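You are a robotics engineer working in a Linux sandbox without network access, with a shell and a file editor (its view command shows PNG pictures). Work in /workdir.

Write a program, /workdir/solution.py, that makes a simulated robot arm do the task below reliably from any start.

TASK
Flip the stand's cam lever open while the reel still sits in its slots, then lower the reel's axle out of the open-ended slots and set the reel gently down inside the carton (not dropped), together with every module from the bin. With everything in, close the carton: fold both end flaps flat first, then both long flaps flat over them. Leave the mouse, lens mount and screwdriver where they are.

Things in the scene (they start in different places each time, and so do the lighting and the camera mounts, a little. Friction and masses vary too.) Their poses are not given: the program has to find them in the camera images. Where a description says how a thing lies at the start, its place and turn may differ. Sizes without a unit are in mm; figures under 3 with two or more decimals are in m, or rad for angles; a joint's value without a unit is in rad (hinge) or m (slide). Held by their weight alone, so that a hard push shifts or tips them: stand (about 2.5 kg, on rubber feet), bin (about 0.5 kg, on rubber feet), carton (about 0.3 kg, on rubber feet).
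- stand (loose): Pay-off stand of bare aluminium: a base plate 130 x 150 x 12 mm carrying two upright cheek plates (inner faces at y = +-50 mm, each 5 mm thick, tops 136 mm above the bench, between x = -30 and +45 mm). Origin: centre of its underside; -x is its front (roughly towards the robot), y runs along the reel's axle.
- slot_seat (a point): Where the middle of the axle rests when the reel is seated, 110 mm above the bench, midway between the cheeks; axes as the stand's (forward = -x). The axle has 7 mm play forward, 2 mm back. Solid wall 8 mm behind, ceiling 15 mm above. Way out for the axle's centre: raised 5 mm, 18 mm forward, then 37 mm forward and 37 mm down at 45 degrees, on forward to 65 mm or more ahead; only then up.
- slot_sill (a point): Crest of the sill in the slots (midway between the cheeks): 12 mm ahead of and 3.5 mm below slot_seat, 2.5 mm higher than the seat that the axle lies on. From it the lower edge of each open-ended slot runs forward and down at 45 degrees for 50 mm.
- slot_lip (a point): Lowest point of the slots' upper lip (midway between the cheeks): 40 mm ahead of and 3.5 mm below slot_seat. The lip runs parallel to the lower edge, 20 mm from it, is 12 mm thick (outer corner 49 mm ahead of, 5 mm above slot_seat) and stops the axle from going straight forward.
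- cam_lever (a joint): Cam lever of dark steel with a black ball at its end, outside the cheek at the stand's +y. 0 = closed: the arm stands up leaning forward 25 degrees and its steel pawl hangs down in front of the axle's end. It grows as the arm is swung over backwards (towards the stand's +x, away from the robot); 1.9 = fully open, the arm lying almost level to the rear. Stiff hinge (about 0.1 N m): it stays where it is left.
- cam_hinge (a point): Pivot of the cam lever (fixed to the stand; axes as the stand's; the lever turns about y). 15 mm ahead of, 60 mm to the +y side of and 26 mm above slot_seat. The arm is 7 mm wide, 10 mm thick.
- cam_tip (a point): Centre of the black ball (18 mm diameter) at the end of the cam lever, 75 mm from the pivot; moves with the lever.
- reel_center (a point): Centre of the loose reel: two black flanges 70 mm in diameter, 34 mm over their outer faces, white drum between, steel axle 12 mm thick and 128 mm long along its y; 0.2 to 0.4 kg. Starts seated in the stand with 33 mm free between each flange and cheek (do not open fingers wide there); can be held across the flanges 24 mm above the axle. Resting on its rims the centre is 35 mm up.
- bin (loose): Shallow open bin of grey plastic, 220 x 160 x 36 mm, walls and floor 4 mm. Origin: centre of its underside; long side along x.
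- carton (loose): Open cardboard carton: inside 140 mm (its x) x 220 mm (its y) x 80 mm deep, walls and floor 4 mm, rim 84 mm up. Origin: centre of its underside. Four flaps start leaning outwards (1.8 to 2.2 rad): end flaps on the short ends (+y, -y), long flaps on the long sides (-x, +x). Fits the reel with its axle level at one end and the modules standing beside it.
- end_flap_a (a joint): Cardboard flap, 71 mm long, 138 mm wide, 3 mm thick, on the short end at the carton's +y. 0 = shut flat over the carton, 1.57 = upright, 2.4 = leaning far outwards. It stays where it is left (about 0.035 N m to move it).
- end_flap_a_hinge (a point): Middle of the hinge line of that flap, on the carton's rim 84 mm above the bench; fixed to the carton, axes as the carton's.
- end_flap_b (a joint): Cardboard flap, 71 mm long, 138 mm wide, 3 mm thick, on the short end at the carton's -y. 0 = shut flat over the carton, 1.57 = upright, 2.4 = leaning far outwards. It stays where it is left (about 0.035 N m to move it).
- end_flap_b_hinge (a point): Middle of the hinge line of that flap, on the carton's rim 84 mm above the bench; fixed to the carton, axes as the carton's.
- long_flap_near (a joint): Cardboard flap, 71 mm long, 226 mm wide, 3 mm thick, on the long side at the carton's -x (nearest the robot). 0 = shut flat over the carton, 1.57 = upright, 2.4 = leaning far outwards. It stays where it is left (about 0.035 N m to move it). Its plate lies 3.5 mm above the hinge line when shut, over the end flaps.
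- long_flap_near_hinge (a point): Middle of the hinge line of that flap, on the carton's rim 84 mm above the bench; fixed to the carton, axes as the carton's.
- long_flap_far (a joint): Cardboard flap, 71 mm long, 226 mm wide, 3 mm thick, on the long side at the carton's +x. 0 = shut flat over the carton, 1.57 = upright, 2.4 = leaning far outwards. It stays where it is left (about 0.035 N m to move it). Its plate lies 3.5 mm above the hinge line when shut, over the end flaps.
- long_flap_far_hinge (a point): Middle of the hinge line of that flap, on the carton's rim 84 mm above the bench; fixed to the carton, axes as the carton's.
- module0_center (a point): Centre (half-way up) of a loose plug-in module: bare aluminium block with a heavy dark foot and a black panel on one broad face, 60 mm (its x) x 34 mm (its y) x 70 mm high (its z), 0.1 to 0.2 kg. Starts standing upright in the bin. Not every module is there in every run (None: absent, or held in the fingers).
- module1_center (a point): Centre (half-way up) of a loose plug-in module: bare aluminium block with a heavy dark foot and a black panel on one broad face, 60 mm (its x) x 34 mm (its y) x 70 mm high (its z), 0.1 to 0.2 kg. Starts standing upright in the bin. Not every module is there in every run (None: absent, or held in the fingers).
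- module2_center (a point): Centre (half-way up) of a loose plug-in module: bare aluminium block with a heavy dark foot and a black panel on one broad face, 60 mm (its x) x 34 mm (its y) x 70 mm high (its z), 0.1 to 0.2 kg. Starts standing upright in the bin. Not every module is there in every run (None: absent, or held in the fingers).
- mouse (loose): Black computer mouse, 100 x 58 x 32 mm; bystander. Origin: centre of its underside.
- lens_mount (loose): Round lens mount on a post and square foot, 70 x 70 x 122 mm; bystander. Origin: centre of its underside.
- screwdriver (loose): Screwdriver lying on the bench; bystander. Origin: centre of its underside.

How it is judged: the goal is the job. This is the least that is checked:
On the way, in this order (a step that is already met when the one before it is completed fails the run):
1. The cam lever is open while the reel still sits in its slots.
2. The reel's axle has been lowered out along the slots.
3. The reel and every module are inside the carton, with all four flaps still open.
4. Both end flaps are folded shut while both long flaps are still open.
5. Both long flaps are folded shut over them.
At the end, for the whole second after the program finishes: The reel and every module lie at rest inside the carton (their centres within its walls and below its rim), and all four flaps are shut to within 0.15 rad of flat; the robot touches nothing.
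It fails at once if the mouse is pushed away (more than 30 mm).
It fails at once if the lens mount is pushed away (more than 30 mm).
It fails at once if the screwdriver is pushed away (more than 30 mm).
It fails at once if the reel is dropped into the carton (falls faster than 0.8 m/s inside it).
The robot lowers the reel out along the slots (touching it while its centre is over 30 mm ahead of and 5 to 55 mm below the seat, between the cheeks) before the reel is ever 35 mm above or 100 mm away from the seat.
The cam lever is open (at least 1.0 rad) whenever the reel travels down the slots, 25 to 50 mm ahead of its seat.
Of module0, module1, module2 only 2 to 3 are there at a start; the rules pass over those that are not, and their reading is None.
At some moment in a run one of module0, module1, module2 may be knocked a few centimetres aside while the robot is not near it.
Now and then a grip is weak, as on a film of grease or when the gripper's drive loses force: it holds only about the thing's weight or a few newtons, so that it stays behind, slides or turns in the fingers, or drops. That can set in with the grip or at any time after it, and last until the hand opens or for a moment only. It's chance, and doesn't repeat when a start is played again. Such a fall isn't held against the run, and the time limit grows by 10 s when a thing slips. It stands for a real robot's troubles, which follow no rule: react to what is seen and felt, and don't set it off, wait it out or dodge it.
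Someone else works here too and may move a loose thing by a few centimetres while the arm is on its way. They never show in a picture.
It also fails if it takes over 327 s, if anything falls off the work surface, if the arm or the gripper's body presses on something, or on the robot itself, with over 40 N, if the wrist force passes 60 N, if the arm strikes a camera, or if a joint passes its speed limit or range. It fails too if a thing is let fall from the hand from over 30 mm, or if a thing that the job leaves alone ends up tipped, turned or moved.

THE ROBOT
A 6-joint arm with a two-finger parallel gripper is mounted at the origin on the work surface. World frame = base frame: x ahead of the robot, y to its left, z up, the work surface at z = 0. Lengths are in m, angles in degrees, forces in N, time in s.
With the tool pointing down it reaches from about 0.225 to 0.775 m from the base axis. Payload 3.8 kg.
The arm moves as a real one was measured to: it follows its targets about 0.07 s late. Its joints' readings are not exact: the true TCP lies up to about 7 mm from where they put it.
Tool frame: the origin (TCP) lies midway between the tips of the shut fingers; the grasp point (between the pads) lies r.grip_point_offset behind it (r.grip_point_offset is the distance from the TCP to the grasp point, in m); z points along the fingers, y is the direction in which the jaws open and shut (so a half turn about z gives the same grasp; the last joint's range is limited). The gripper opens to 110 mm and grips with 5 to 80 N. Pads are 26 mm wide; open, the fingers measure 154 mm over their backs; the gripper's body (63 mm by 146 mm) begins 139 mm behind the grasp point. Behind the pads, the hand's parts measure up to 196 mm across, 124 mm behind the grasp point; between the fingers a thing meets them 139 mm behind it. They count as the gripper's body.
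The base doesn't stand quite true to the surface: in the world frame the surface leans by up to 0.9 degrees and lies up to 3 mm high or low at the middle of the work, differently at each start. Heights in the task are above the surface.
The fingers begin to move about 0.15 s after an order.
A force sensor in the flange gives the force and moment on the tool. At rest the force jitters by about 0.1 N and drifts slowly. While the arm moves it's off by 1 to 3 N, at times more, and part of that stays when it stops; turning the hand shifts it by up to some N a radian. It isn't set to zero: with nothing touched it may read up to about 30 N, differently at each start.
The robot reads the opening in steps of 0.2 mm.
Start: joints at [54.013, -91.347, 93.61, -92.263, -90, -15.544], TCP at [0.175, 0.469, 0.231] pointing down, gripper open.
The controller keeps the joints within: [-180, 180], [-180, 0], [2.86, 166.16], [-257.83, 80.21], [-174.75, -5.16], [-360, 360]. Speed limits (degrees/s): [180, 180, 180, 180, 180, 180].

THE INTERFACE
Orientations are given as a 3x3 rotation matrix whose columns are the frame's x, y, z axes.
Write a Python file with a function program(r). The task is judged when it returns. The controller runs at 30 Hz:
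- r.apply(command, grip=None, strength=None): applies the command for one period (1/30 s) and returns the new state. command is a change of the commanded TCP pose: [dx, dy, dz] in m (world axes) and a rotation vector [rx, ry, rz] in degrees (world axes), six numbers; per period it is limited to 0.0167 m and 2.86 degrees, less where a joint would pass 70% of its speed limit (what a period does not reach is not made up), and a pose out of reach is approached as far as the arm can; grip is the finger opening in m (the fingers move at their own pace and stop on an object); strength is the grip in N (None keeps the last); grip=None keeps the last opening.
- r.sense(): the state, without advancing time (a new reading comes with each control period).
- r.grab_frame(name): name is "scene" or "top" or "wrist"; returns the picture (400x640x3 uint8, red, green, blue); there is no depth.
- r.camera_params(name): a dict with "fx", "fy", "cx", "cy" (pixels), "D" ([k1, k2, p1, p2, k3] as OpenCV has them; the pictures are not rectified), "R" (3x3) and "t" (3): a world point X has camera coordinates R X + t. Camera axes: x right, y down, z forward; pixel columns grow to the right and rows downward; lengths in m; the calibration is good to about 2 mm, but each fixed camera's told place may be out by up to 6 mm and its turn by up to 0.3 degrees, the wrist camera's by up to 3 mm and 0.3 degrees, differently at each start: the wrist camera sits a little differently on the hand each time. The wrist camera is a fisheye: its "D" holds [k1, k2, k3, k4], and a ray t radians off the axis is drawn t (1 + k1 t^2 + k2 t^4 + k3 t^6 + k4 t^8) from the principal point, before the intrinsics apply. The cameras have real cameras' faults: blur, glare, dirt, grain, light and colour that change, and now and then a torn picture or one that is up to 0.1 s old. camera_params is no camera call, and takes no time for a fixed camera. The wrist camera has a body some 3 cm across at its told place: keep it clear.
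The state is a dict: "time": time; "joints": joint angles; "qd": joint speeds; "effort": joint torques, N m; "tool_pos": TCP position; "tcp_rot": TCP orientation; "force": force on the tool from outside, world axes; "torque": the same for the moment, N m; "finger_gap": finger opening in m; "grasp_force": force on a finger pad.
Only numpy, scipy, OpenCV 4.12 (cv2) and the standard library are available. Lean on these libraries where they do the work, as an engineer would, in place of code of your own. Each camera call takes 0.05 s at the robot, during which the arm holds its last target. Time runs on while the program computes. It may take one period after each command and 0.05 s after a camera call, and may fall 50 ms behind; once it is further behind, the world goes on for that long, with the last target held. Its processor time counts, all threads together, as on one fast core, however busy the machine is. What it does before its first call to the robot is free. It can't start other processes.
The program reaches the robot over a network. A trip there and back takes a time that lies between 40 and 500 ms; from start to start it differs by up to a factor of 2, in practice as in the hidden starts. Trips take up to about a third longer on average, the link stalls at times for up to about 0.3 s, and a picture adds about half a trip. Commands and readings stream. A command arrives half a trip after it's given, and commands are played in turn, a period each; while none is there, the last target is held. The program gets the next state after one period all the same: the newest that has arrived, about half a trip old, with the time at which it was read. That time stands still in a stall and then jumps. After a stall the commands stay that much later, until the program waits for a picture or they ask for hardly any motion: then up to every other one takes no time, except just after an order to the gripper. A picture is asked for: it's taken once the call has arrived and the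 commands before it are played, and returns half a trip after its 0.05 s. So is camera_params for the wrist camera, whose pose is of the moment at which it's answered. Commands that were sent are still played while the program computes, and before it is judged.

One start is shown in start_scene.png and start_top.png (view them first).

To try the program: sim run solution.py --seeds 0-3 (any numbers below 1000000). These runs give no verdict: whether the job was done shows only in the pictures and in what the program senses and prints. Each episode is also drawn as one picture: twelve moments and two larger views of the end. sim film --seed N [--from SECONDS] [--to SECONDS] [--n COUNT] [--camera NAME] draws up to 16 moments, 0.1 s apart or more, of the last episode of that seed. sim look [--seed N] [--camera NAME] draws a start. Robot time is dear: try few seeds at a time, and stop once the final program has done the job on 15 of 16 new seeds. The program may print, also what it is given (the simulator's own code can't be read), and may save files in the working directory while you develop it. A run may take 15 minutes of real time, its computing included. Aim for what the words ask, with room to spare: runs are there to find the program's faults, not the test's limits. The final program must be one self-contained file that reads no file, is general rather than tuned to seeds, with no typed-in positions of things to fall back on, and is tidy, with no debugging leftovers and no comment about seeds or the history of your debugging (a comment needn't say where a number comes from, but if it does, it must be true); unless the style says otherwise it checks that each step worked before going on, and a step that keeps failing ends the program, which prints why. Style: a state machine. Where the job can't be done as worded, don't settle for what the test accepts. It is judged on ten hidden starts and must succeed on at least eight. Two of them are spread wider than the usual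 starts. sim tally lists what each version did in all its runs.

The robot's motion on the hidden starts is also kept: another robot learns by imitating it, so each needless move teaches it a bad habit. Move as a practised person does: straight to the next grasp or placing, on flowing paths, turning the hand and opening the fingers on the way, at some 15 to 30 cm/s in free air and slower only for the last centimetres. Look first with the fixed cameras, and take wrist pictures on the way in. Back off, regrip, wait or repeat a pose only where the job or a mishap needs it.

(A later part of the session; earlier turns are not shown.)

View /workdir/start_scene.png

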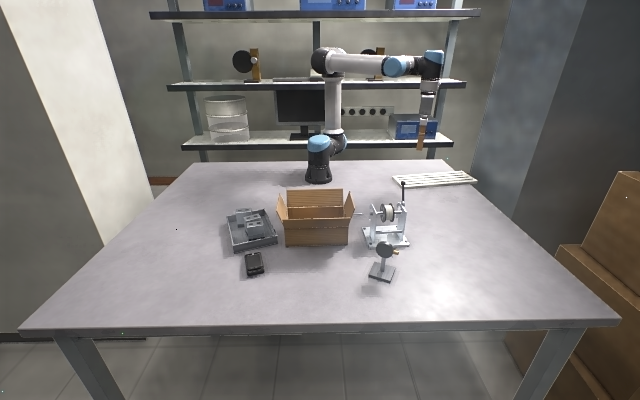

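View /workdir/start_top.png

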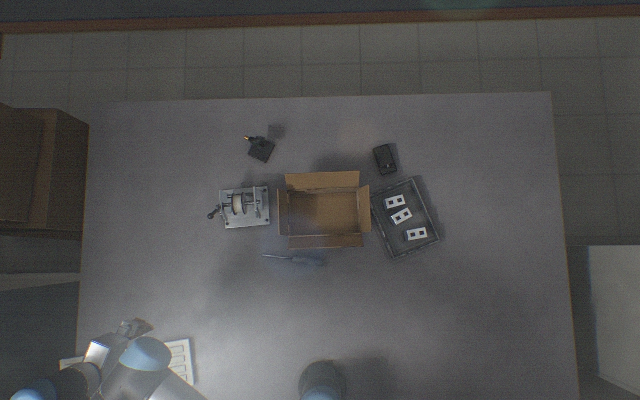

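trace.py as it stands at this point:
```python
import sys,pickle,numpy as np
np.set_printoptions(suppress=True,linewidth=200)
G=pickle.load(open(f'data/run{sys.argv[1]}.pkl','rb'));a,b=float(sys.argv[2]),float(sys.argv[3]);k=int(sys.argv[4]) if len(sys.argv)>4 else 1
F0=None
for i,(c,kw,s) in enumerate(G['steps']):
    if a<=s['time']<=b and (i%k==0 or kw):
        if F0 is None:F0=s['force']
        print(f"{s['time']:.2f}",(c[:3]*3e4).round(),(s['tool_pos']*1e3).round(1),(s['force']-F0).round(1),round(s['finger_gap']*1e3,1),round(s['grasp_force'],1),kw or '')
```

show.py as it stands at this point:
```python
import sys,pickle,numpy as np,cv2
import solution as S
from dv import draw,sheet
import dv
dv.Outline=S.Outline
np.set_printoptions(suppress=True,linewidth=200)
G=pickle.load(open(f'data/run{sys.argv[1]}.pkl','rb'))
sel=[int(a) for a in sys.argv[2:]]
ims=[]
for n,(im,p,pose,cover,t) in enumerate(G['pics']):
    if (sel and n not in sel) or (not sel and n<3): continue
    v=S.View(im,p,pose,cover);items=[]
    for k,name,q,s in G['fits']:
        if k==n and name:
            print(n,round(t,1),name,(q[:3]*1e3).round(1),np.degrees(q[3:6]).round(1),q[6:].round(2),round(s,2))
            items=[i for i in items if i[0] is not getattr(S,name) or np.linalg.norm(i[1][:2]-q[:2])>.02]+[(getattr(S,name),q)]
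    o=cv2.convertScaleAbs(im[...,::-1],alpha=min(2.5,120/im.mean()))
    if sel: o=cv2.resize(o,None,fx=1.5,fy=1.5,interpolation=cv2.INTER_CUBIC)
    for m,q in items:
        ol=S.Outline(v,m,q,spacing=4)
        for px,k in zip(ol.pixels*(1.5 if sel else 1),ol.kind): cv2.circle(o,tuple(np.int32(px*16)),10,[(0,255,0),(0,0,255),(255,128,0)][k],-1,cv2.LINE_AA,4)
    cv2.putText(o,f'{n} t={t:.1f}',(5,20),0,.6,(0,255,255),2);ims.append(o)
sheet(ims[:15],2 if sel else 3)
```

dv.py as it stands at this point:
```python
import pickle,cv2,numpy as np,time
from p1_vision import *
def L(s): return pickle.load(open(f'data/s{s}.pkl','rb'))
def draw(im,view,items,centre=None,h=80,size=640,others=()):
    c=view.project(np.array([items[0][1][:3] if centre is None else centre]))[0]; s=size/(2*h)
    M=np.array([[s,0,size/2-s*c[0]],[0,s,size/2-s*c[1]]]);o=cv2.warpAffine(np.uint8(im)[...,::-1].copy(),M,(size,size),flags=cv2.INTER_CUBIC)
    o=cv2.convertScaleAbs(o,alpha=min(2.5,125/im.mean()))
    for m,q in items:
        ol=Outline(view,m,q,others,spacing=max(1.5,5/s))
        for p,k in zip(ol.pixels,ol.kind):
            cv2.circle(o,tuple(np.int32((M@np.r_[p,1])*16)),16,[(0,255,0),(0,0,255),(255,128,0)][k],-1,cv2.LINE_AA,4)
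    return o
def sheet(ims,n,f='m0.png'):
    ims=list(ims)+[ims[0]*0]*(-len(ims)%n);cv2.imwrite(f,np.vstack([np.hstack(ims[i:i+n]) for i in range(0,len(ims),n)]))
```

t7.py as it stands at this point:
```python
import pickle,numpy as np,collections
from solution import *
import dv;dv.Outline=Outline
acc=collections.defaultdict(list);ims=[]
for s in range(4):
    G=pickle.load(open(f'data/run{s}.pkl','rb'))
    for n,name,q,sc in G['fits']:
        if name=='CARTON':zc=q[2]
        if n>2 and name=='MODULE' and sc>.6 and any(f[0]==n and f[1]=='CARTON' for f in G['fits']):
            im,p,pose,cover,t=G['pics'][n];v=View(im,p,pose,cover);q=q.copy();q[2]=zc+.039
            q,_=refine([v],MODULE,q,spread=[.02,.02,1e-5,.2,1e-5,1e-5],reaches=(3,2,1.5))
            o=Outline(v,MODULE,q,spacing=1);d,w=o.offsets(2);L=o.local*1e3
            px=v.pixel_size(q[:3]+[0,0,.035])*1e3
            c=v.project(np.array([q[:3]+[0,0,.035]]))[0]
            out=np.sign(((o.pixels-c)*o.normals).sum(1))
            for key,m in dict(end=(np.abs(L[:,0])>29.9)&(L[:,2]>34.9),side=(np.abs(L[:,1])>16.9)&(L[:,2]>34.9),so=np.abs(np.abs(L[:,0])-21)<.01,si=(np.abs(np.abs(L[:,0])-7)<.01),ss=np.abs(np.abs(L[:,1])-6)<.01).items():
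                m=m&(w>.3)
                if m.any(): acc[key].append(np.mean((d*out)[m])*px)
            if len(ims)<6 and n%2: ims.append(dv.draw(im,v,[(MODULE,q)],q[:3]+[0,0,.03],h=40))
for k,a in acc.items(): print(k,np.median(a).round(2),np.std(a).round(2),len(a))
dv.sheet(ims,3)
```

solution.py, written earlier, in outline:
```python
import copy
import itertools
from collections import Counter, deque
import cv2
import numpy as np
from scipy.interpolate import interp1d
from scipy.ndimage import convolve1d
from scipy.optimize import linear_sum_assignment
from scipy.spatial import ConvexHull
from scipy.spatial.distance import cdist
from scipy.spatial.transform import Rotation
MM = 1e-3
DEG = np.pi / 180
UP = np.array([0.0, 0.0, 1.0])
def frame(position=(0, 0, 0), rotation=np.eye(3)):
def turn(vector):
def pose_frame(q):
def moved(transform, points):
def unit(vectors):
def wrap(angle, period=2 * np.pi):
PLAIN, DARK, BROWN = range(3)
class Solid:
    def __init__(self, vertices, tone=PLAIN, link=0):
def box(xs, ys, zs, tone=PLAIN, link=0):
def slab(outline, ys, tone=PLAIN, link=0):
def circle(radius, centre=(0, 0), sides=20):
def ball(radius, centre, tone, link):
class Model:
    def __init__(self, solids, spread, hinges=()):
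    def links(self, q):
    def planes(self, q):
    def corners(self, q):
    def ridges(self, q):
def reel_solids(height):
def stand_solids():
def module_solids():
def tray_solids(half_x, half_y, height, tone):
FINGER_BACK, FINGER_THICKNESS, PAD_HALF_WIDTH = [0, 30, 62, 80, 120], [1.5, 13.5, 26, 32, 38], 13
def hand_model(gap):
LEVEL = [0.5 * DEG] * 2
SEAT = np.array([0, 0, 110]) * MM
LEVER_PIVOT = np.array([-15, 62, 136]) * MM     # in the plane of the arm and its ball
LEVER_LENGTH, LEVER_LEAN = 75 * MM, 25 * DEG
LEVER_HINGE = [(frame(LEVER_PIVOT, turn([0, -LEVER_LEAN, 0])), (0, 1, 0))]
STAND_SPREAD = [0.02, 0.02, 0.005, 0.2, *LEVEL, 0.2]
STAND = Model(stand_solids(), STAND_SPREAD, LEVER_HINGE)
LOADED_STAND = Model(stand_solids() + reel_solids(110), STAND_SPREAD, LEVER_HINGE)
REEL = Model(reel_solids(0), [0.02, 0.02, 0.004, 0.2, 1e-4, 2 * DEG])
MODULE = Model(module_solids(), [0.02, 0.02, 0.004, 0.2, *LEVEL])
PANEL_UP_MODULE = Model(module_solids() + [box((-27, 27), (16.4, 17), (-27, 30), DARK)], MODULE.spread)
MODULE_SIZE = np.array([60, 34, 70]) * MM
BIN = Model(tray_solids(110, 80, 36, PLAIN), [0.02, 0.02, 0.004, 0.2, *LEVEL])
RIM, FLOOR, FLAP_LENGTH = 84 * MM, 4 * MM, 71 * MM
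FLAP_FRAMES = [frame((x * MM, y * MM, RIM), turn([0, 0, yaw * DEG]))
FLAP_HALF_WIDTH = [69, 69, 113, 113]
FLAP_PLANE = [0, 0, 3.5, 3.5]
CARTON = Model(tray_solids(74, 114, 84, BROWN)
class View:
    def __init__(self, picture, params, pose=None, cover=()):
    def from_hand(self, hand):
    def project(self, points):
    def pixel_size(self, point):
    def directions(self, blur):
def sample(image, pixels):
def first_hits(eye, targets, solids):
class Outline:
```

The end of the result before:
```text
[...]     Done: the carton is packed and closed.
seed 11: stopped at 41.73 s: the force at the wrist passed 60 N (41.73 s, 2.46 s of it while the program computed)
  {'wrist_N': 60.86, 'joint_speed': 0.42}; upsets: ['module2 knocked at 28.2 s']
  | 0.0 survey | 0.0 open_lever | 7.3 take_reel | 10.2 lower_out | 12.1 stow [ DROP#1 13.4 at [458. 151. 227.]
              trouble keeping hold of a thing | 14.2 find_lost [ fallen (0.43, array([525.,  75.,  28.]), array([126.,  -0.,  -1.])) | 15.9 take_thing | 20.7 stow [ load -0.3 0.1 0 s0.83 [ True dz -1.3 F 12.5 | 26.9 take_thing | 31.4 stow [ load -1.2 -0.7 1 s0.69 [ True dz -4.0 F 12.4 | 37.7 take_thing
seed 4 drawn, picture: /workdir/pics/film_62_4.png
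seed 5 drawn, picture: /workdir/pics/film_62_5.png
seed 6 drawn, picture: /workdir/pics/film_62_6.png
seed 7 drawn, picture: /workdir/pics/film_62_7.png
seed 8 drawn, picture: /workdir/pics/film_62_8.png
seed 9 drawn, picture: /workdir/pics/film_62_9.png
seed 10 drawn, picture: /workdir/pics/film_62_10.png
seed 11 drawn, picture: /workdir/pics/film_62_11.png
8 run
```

```bash
cd /workdir; python3 trace.py 7 11.5 14 2; echo;python3 trace.py 8 22.5 24.7 3;echo; python3 trace.py 11 40.6 42 2; python3 show.py 8 5 6 >/dev/null; cp m0.png m1.png; python3 show.py 11
```

View /workdir/m0.png

View /workdir/m1.png

View /workdir/pics/film_62_8.png

```text
11.67 [0. 0. 0.] [ 575.8 -330.5  114.2] [0. 0. 0.] 52.0 0.0 
11.73 [0. 0. 0.] [ 575.8 -330.5  114.2] [-0.1 -0.2  0.1] 52.0 0.0 
11.80 [0. 0. 0.] [ 575.8 -330.5  114.2] [ 0.1 -0.2  0.2] 52.0 0.0 
11.87 [0. 0. 0.] [ 575.8 -330.5  114.2] [-0.1 -0.1  0.1] 51.5 0.0 
11.93 [0. 0. 0.] [ 575.8 -330.5  114.2] [0.2 0.  0.1] 37.8 0.0 
11.93 [0. 0. 0.] [ 575.8 -330.5  114.2] [0.2 0.  0.1] 37.8 0.0 
12.07 [0. 0. 0.] [ 575.8 -330.4  114.2] [-0.  -0.3  0.2] 32.4 20.0 
12.13 [0. 0. 0.] [ 575.8 -330.5  114.2] [-0.1 -0.1  0.3] 32.4 20.0 
12.20 [0. 0. 0.] [ 575.8 -330.5  114.2] [ 0.  0. -0.] 32.4 20.0 
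12.27 [0. 0. 0.] [ 575.8 -330.5  114.2] [0. 0. 0.] 32.4 20.0 
12.33 [0. 0. 5.] [ 575.8 -330.4  114.2] [ 0.3 -0.   0.1] 32.4 20.0 
12.40 [ 0.  0. 22.] [ 575.8 -330.4  114.2] [0.  0.  0.2] 32.4 20.0 
12.47 [ 0.  0. 58.] [ 575.8 -330.5  114.2] [-0.1 -0.  -0.2] 32.4 20.0 
12.53 [  0.   0. 112.] [ 575.8 -330.5  114.3] [ 0.2 -0.2 -0.8] 32.4 20.0 
12.60 [  0.   0. 170.] [ 575.6 -330.3  114.6] [ 0.3  0.  -3.1] 32.4 20.0 
12.67 [ -0.  -0. 218.] [ 575.6 -330.3  116.4] [ 0.2  0.7 -3.6] 32.4 20.0 
12.73 [ -6.  -1. 240.] [ 575.4 -330.2  120.7] [-0.6  0.7 -5. ] 32.4 20.0 
12.80 [-33.  -3. 225.] [ 575.2 -329.9  128.3] [  2.7   0.1 -37.7] 32.2 19.9 
12.87 [  1.   0. -27.] [ 574.2 -329.   137.6] [ -0.6   1.5 -33.7] 32.2 20.0 
12.93 [   3.    2. -117.] [ 574.2 -329.2  152. ] [ -0.8   1.4 -28.9] 32.2 19.9 
13.00 [   3.    2. -120.] [ 573.8 -329.4  167.9] [ -0.2   2.3 -25.2] 32.2 19.9 
13.07 [   3.    2. -120.] [ 573.9 -330.4  176.6] [ -0.2   0.5 -11.1] 32.4 19.9 
13.13 [   3.    2. -120.] [ 573.6 -330.2  172.1] [ -2.   -0.1 -23.6] 32.2 20.0 
13.19 [   3.    2. -120.] [ 573.1 -329.7  164.3] [ -1.6  -0.7 -28.8] 32.2 20.0 
13.27 [   3.    2. -120.] [ 573.1 -329.3  154.7] [ -0.7   0.4 -28.2] 32.2 20.0 
13.33 [  2.   1. -71.] [ 573.5 -328.9  146.6] [ -0.    1.  -27.7] 32.2 19.9 
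13.40 [0. 0. 0.] [ 573.8 -328.8  138.6] [ -0.1   0.9 -27.6] 32.2 19.9 
13.47 [0. 0. 0.] [ 574.  -328.7  130.7] [  1.2   0.1 -28.5] 32.2 19.9 
13.53 [0. 0. 0.] [ 574.4 -329.   125.5] [-0.7 -0.  -4.1] 32.4 20.0 
13.60 [0. 0. 0.] [ 575.  -329.6  125.3] [-0.5  0.3 -3. ] 32.4 20.0 
13.67 [0. 0. 0.] [ 575.2 -329.7  125.6] [-0.7  0.5 -3.9] 32.4 20.0 
13.73 [0. 0. 0.] [ 575.2 -329.7  125.7] [-1.   0.3 -4.2] 32.4 20.0 
13.80 [0. 0. 5.] [ 575.1 -329.7  125.8] [-0.7  0.6 -4.5] 32.4 20.0 
13.87 [ 0.  0. 22.] [ 575.1 -329.7  125.7] [-0.7  0.4 -4.5] 32.4 20.0 
13.93 [ 0.  0. 58.] [ 575.1 -329.7  125.8] [-0.5  0.1 -5.7] 32.4 20.0 
14.00 [  0.   0. 112.] [ 575.  -329.6  126.2] [  0.5  -0.8 -11.6] 32.4 20.0 

22.50 [-39. 257. -12.] [ 182.4 -304.   244.8] [0. 0. 0.] 110.0 0.0 
22.60 [-39. 257. -12.] [ 178.5 -278.3  243.7] [-0.2  0.3  0.9] 110.0 0.0 
22.71 [-39. 257. -12.] [ 174.3 -250.4  242.4] [-0.1 -0.5  0.1] 110.0 0.0 
22.80 [-39. 257. -12.] [ 170.8 -227.2  241.4] [-0.5  0.8  1. ] 110.0 0.0 
22.91 [-39. 257. -12.] [ 166.9 -201.1  240.2] [-1.2 -0.6  0.9] 110.0 0.0 
23.01 [-39. 257. -12.] [ 163.  -175.6  239. ] [-0.5 -0.4 -0.2] 110.0 0.0 
23.11 [-39. 257. -12.] [ 159.1 -149.9  237.9] [-1.3 -1.1  0.8] 110.0 0.0 
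23.21 [-39. 257. -12.] [ 155.2 -124.2  236.7] [-1.3 -1.1  0.7] 110.0 0.0 
23.31 [-39. 257. -12.] [151.3 -98.6 235.6] [-1.  -1.6  0.5] 110.0 0.0 
23.41 [-39. 257. -12.] [147.4 -72.8 234.4] [-1.3 -1.7  0.9] 110.0 0.0 
23.50 [-39. 257. -12.] [143.8 -49.4 233.3] [-0.1 -1.2  1. ] 110.0 0.0 
23.61 [-39. 257. -12.] [139.7 -21.5 232. ] [-1.7 -1.4  0.7] 110.0 0.0 
23.71 [0. 0. 0.] [136.5   1.9 231.9] [  3.9 -23.8  26.5] 109.8 15.3 
23.81 [  18. -115.    8.] [132.3  25.6 231.1] [-7.7 -2.4 28.4] 109.8 12.4 
23.91 [  18. -118.    9.] [129.9  43.3 229.3] [-1.9  1.7  1.6] 110.0 0.6 
24.00 [  18. -118.    9.] [130.1  42.2 229.2] [-0.1 -1.7  2.9] 110.0 1.5 
24.11 [  18. -118.    9.] [133.   29.4 230.6] [11.2 -9.7 14.6] 110.0 8.8 
24.20 [  18. -118.    9.] [135.6  17.7 231.9] [ 17.4 -10.6  20.1] 110.0 12.6 
24.31 [  4. -26.   2.] [137.5   5.8 232.6] [11.4  3.5 24.6] 110.0 12.1 
24.41 [0. 0. 0.] [138.   -5.6 233.1] [0.7 1.1 9.8] 110.0 4.3 
24.51 [0. 0. 0.] [138.8 -15.1 233.4] [-1.1 -2.4  0.8] 110.0 0.0 
24.60 [0. 0. 0.] [139.1 -16.6 233.4] [-1.2 -0.9  1. ] 110.0 0.0 

40.62 [ 124. -177.  -63.] [484.5 131.5 170.2] [0. 0. 0.] 41.0 0.0 
40.68 [ 136. -193.  -74.] [485.9 129.7 169.6] [-1.   1.4  0.5] 41.0 0.0 
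40.75 [ 110. -158.  -84.] [489.7 124.3 167.7] [-1.3  1.6  0.3] 41.0 0.0 
40.82 [ 66. -94. -98.] [496.3 115.  164.3] [-1.   0.9 -0.1] 41.0 0.0 
40.88 [  24.  -34. -112.] [504.8 102.9 159.9] [-0.6 -0.1  1. ] 41.0 0.0 
40.95 [   3.   -5. -119.] [513.1  91.  154.6] [ 0.7 -1.1  0.8] 41.0 0.0 
41.02 [   0.    0. -120.] [519.2  82.  148.5] [ 0.8 -1.7  0.8] 41.0 0.0 
41.08 [   0.    0. -120.] [522.4  77.2 141.4] [ 0.7 -1.5  0.7] 41.0 0.0 
41.15 [   0.    0. -120.] [523.7  75.8 134. ] [-0.1  2.1  1.5] 41.0 0.5 
41.22 [   0.    0. -120.] [523.8  75.5 126. ] [-0.1 -0.   0.8] 41.0 0.3 
41.28 [   0.    0. -120.] [523.8  75.5 118. ] [-0.2 -0.1  1. ] 41.0 0.4 
41.35 [   0.    0. -120.] [523.8  75.6 110. ] [-0.3  0.2  1.3] 41.0 0.5 
41.42 [   0.    0. -120.] [523.8  75.6 102.1] [-0.  -0.   1.4] 41.0 0.5 
41.48 [   0.    0. -119.] [523.9  75.7  94.2] [-1.3  1.6 10.8] 41.0 4.8 
41.55 [-0.  0. 27.] [525.   75.9  87.4] [-4.6  5.1 32.5] 41.0 13.8 
41.62 [ -0.   2. 117.] [526.1  76.2  80.9] [-5.6  6.3 46.7] 43.4 21.1 
3 3.4 LOADED_STAND [431.8 220.  -11. ] [-11.8   0.   -0.3] [0.06] 0.58
3 3.4 LOADED_STAND [431.7 219.6 -11.6] [-11.8   0.   -0.5] [0.06] 0.58
4 8.5 LOADED_STAND [431.7 220.8 -11.5] [-11.9   0.   -0.2] [1.83] 0.61
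4 8.5 REEL [431.7 221.1  98.4] [-11.9   0.   -0. ] [] 0.67
5 15.6 CARTON [638.4 -15.8 -10. ] [-0.3 -0.5 -0. ] [2.19 2.19 1.97 1.84] 0.6
5 15.6 CARTON [639.  -15.9 -10.4] [-0.3 -0.8 -0. ] [2.19 2.21 1.97 1.85] 0.6
5 15.6 REEL [525.3  75.2  28.5] [125.9  -0.   -0.8] [] 0.56
5 15.6 REEL [502.9 173.2  27.8] [168.1   0.    0.8] [] 0.15
5 15.6 REEL [525.2  75.2  28.3] [125.9  -0.   -0.7] [] 0.56
5 15.6 REEL [525.3  44.   27.7] [18.9 -0.  -1.6] [] 0.22
5 15.6 REEL [446.7 149.3  31.2] [125.5   0.   26.8] [] 0.23
5 15.6 REEL [447.8 161.6  29.9] [221.9   0.   31.1] [] 0.4
5 15.6 REEL [571.3  78.1  32.3] [247.2  -0.   32.6] [] 0.15
5 15.6 REEL [612.9  59.8  33. ] [175.2   0.   32.5] [] 0.15
6 18.8 MODULE [ 328.2 -270.3   27.7] [105.1  -0.    0.3] [] 0.71
6 18.8 MODULE [ 404.4 -290.9   28.6] [19.5 -0.  -0. ] [] 0.58
7 23.9 CARTON [636.5 -15.9  -9.5] [-0.3  0.2 -0.2] [2.23 2.13 1.95 1.83] 0.63
7 23.9 CARTON [636.4 -16.   -9.5] [-0.3  0.3 -0.4] [2.23 2.13 1.93 1.83] 0.64
8 29.6 MODULE [ 403.7 -288.7   30.1] [19.  -0.  -0.1] [] 0.6
9 34.4 CARTON [641.  -14.7  -9.9] [0.6 0.1 0. ] [2.22 2.12 1.98 1.84] 0.64
9 34.4 CARTON [641.  -14.8  -9.9] [0.6 0.1 0. ] [2.22 2.12 1.98 1.83] 0.64
9 34.4 MODULE [694.6 -57.2  28.9] [90.1 -0.   0. ] [] 0.77
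10 39.8 MODULE [647.4 -63.8  27.3] [91.7  0.1 -0.2] [] 0.58
10 39.8 REEL [523.7  75.6  27.1] [126.  -0.   0.] [] 0.62
```

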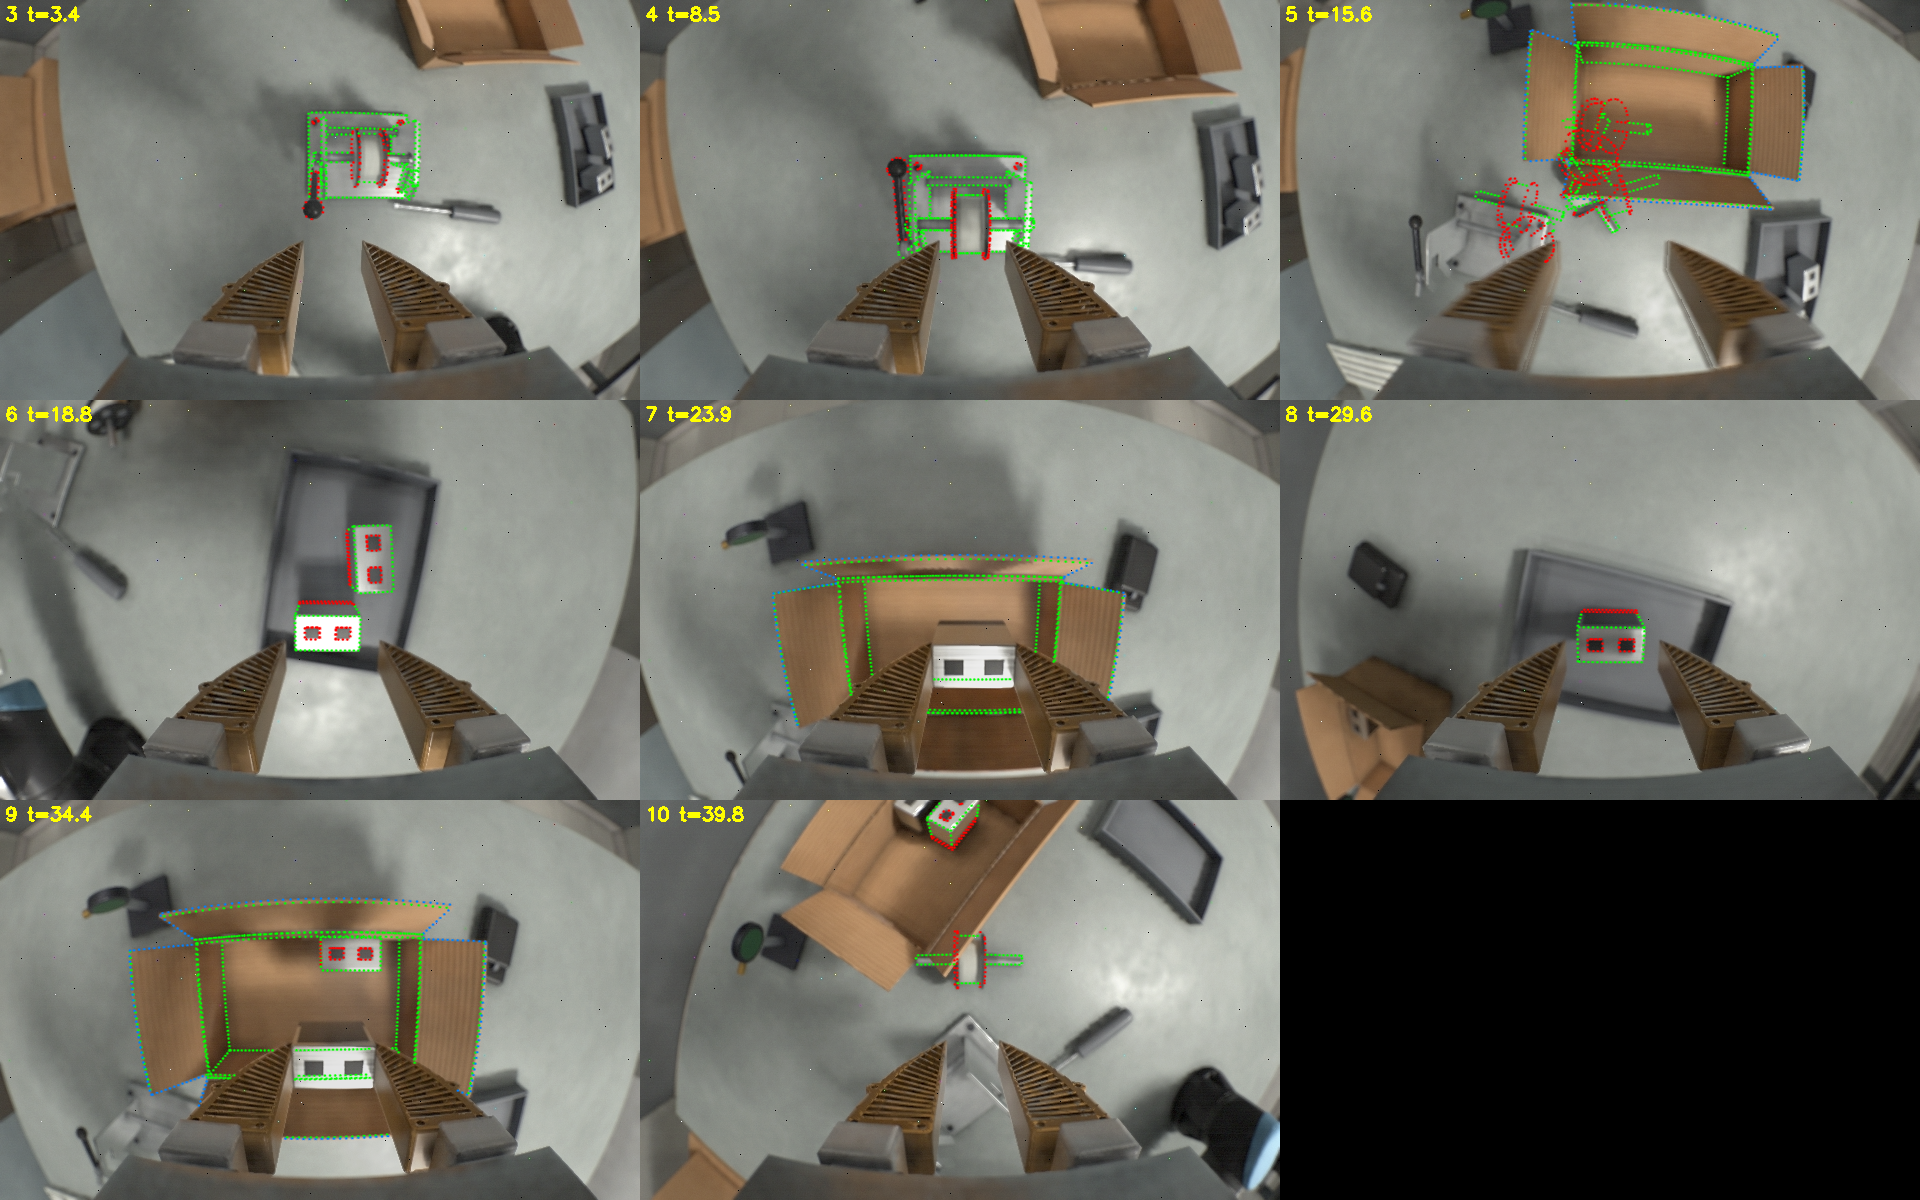

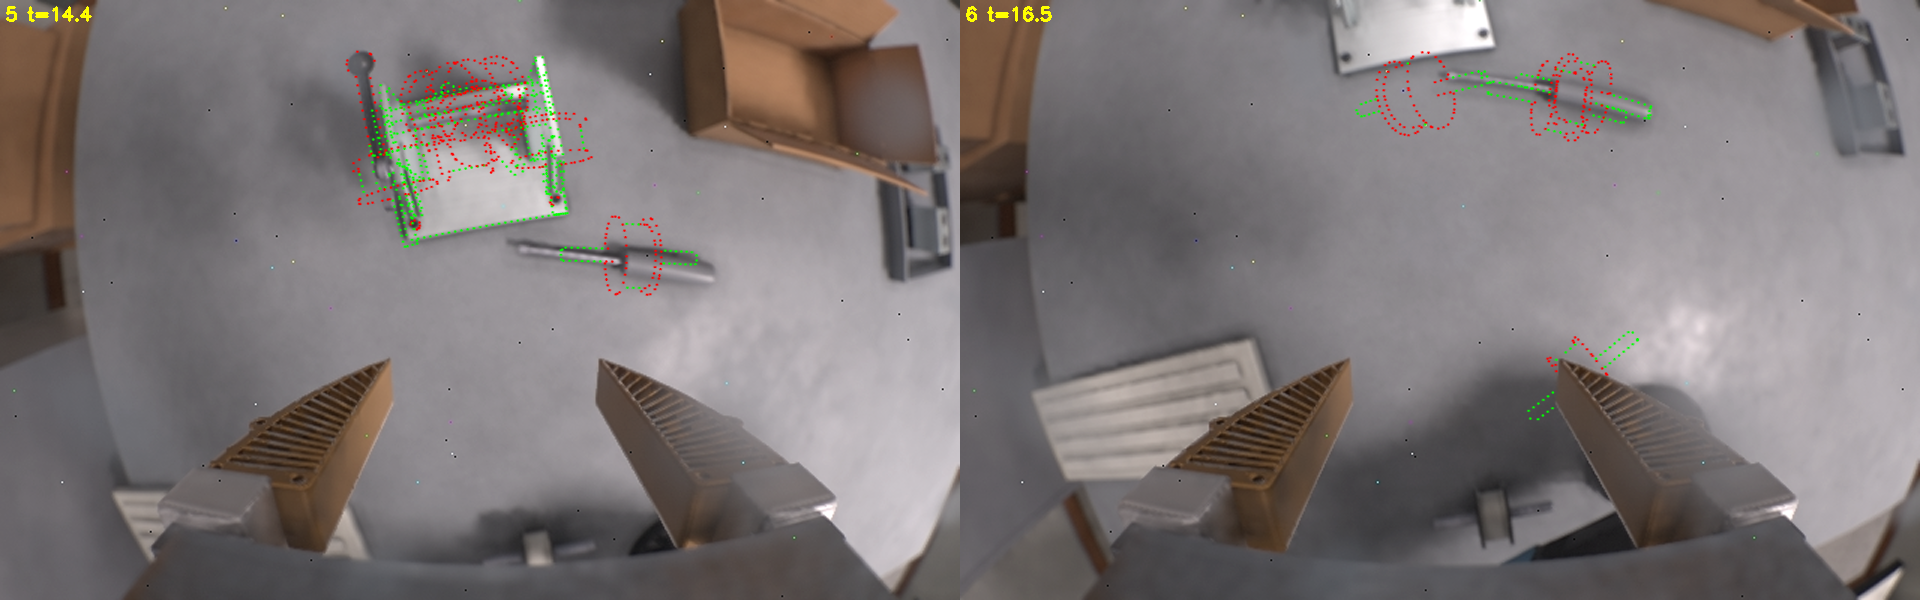

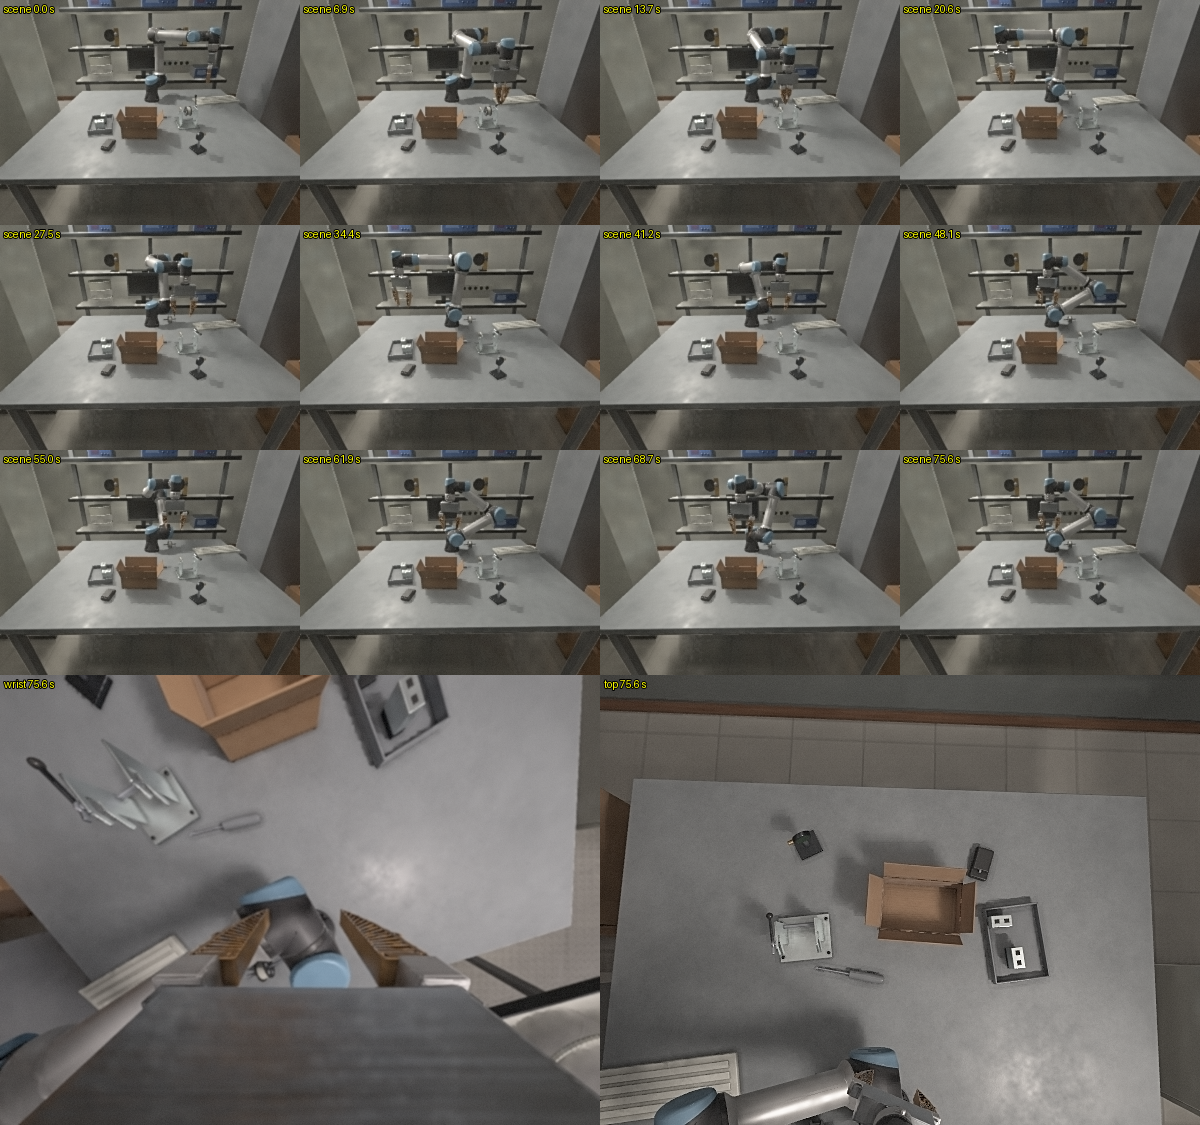

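```bash
cd /workdir; python3 trace.py 6 23.8 25.4 3; python3 trace.py 6 42 44 3; cat > t7.py <<'E'
import pickle,numpy as np,collections
from solution import *
import dv;dv.Outline=Outline
acc=collections.defaultdict(list);ims=[]
for s in (0,1,2,3,4,5,6,9,10):
    G=pickle.load(open(f'data/run{s}.pkl','rb'))
    n,name,q,sc=[f for f in G['fits'] if f[0]<0 and f[1]=='REEL'][0]
    im,p,pose,cover,t=G['pics'][-n];v=View(im,p,pose,cover)
    st=min((x[2] for x in G['steps']),key=lambda x:abs(x['time']-t));hand=np.r_[st['tool_pos'],Rotation.from_matrix(st['tcp_rot']@TOOL_DOWN).as_euler('ZYX')];v=v.from_hand(hand)
    q0=np.array([0,0,-.013,0,0,0]);qf,sf=refine([v],REEL,q0,spread=[.02,.002,.03,.01,1e-5,.005],reaches=(4,2.5,1.5,1));print(s,(qf[:3]*1e3).round(1),round(sf,2))
    q,_=refine([v],REEL,q0,spread=[.02,.002,1e-5,.01,1e-5,1e-5],reaches=(3,2,1.5))
    o=Outline(v,REEL,q,spacing=1);d,w=o.offsets(2);L=o.local*1e3;r=np.hypot(L[:,0],L[:,2]);y=np.abs(L[:,1])
    px=v.pixel_size(q[:3])*1e3;c=v.project(np.array([q[:3]]))[0]
    oy=np.sign(o.pixels[:,0]-c[0])*o.normals[:,0];ox=np.sign(o.pixels[:,1]-c[1])*o.normals[:,1]
    for key,(m,out) in dict(axle_end=((y>63.9)&(np.abs(oy)>.8),oy),axle_side=((r<6.1)&(y<63)&(np.abs(ox)>.8),ox),fl_out=((y>16.9)&(r>33)&(np.abs(oy)>.8),oy),fl_in=((np.abs(y-14)<.1)&(r>33)&(np.abs(oy)>.8),oy),drum_end=((np.abs(y-14)<.1)&(r<30)&(r>27)&(np.abs(oy)>.8),oy),drum=((y<13)&(r>27)&(np.abs(ox)>.8),ox),rim=((r>33)&(np.abs(ox)>.7),ox)).items():
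        m=m&(w>.3)
        if m.any(): acc[key].append(np.median((d*np.sign(out))[m])*px)
    if len(ims)<6: ims.append(dv.draw(im,v,[(REEL,q)],h=95))
for k,a in acc.items(): print(k,np.median(a).round(2),np.std(a).round(2),len(a))
dv.sheet(ims,3)
E
python3 t7.py
```

View /workdir/m0.png

```text
23.82 [0. 0. 0.] [ 459.3 -277.7   46. ] [0. 0. 0.] 59.0 14.0 
24.02 [0. 0. 0.] [ 459.3 -277.7   45.9] [ 0.4 -0.  -0.1] 59.4 10.0 
24.12 [ 0.  0. 11.] [ 459.3 -277.7   46. ] [ 0.2 -0.1  0.1] 59.4 8.9 
24.22 [ 0.  0. 58.] [ 459.3 -277.7   46. ] [ 0.5 -0.3 -0.4] 59.4 8.9 
24.32 [  0.   0. 141.] [ 459.2 -277.6   46.8] [ 0.7  0.2 -1.7] 59.4 8.9 
24.41 [  0.   0. 218.] [ 459.1 -277.4   50.8] [-0.1 -0.9 -3.4] 59.0 14.0 
24.51 [  0.   0. 254.] [ 458.9 -277.4   62. ] [ 0.4 -0.2 -4.2] 59.0 14.0 
24.62 [  0.   0. 260.] [ 459.1 -277.5   83.3] [ 0.6  2.3 -2.2] 59.0 14.0 
24.72 [  0.   0. 260.] [ 459.2 -277.5  108. ] [-0.1  0.8 -1.9] 59.0 14.0 
24.82 [  4.   5. 254.] [ 459.3 -277.6  134. ] [ 0.   0.1 -0.8] 59.0 14.0 
24.92 [ 37.  43. 204.] [ 459.4 -277.5  160. ] [ 1.6  0.4 -1.7] 59.0 14.0 
25.01 [ 96. 112. 112.] [ 459.7 -277.3  183.5] [-0.6  0.1 -1.8] 59.0 14.0 
25.12 [149. 173.  31.] [ 462.7 -274.   207.2] [ 0.3  0.1 -0. ] 59.0 14.0 
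25.21 [169. 196.   1.] [ 470.  -265.6  220. ] [-0.4 -0.1  0.3] 59.0 14.0 
25.31 [170. 197.   0.] [ 483.2 -250.2  225.6] [ 0.1 -0.2  0.1] 59.0 14.0 
42.06 [0. 0. 0.] [ 509.5 -338.8   43.8] [0. 0. 0.] 74.0 0.0 
42.16 [0. 0. 0.] [ 509.5 -338.8   43.8] [-0.3  0.1  0.1] 59.2 14.0 
42.35 [0. 0. 0.] [ 509.6 -338.8   43.8] [-0.2 -0.2  0. ] 59.6 6.0 
42.44 [ 0.  0. 11.] [ 509.5 -338.8   43.8] [ 0.  -0.1  0.2] 59.8 5.0 
42.55 [ 0.  0. 58.] [ 509.5 -338.9   43.9] [-0.2  0.1 -0.2] 59.8 5.0 
42.65 [  0.   0. 141.] [ 509.4 -338.7   44.7] [ 0.  -0.2 -0.9] 59.8 5.0 
42.74 [  0.   0. 218.] [ 509.3 -338.6   48.6] [ 0.   0.3 -2.6] 59.0 14.0 
42.84 [  0.   0. 254.] [ 509.2 -338.5   59.8] [ 0.4 -0.3 -3.8] 59.0 14.0 
42.95 [  0.   0. 260.] [ 509.3 -338.6   81.1] [-0.1 -0.1 -2.5] 59.0 14.0 
43.05 [  0.   0. 260.] [ 509.5 -338.8  105.9] [-0.2  0.3 -1.6] 59.0 14.0 
43.14 [  2.   5. 255.] [ 509.5 -338.8  129.7] [-0.3  0.1 -1.6] 59.0 14.0 
43.25 [ 16.  49. 208.] [ 509.5 -338.9  158. ] [-0.3 -0.4 -1.5] 59.0 14.0 
43.35 [ 45. 135. 118.] [ 509.8 -338.4  183.5] [-0.2 -0.8 -1.6] 59.0 14.0 
43.45 [ 71. 214.  35.] [ 511.1 -334.7  205.6] [-0.3 -1.3 -0.5] 59.0 14.0 
43.55 [ 81. 245.   2.] [ 514.9 -323.5  219.6] [-1.  -1.7 -0.3] 59.0 14.0 
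43.59 [ 82. 247.   0.] [ 517.3 -316.2  222.8] [-0.5 -1.7 -0.3] 59.0 14.0 
43.59 [ 82. 247.   0.] [ 517.3 -316.2  222.8] [-0.5 -1.7 -0.3] 59.0 14.0 
43.85 [ 82. 247.   0.] [ 528.5 -281.9  226. ] [ 0.  -0.4 -1.2] 59.0 14.0 
43.95 [ 82. 247.   0.] [ 532.5 -269.5  225.6] [-1.1 -2.9 -1.2] 59.0 14.0 
0 [ -2.5  -0.  -22.4] 0.55
1 [ -2.4  -0.4 -18.8] 0.57
2 [ -2.   -0.9 -19.3] 0.54
3 [ -4.7  -0.5 -27.5] 0.54
4 [ -2.4  -0.5 -20.3] 0.55
5 [ -2.1  -0.6 -19.6] 0.67
6 [ -1.6  -0.4 -20.7] 0.51
9 [ -2.   -0.3 -15.7] 0.56
10 [ -2.   -0.1 -20.8] 0.62
axle_end 0.54 0.38 9
axle_side -0.43 0.49 9
fl_out -0.22 0.25 9
fl_in -0.41 0.15 9
drum -2.13 0.7 9
rim -0.88 0.6 9
```

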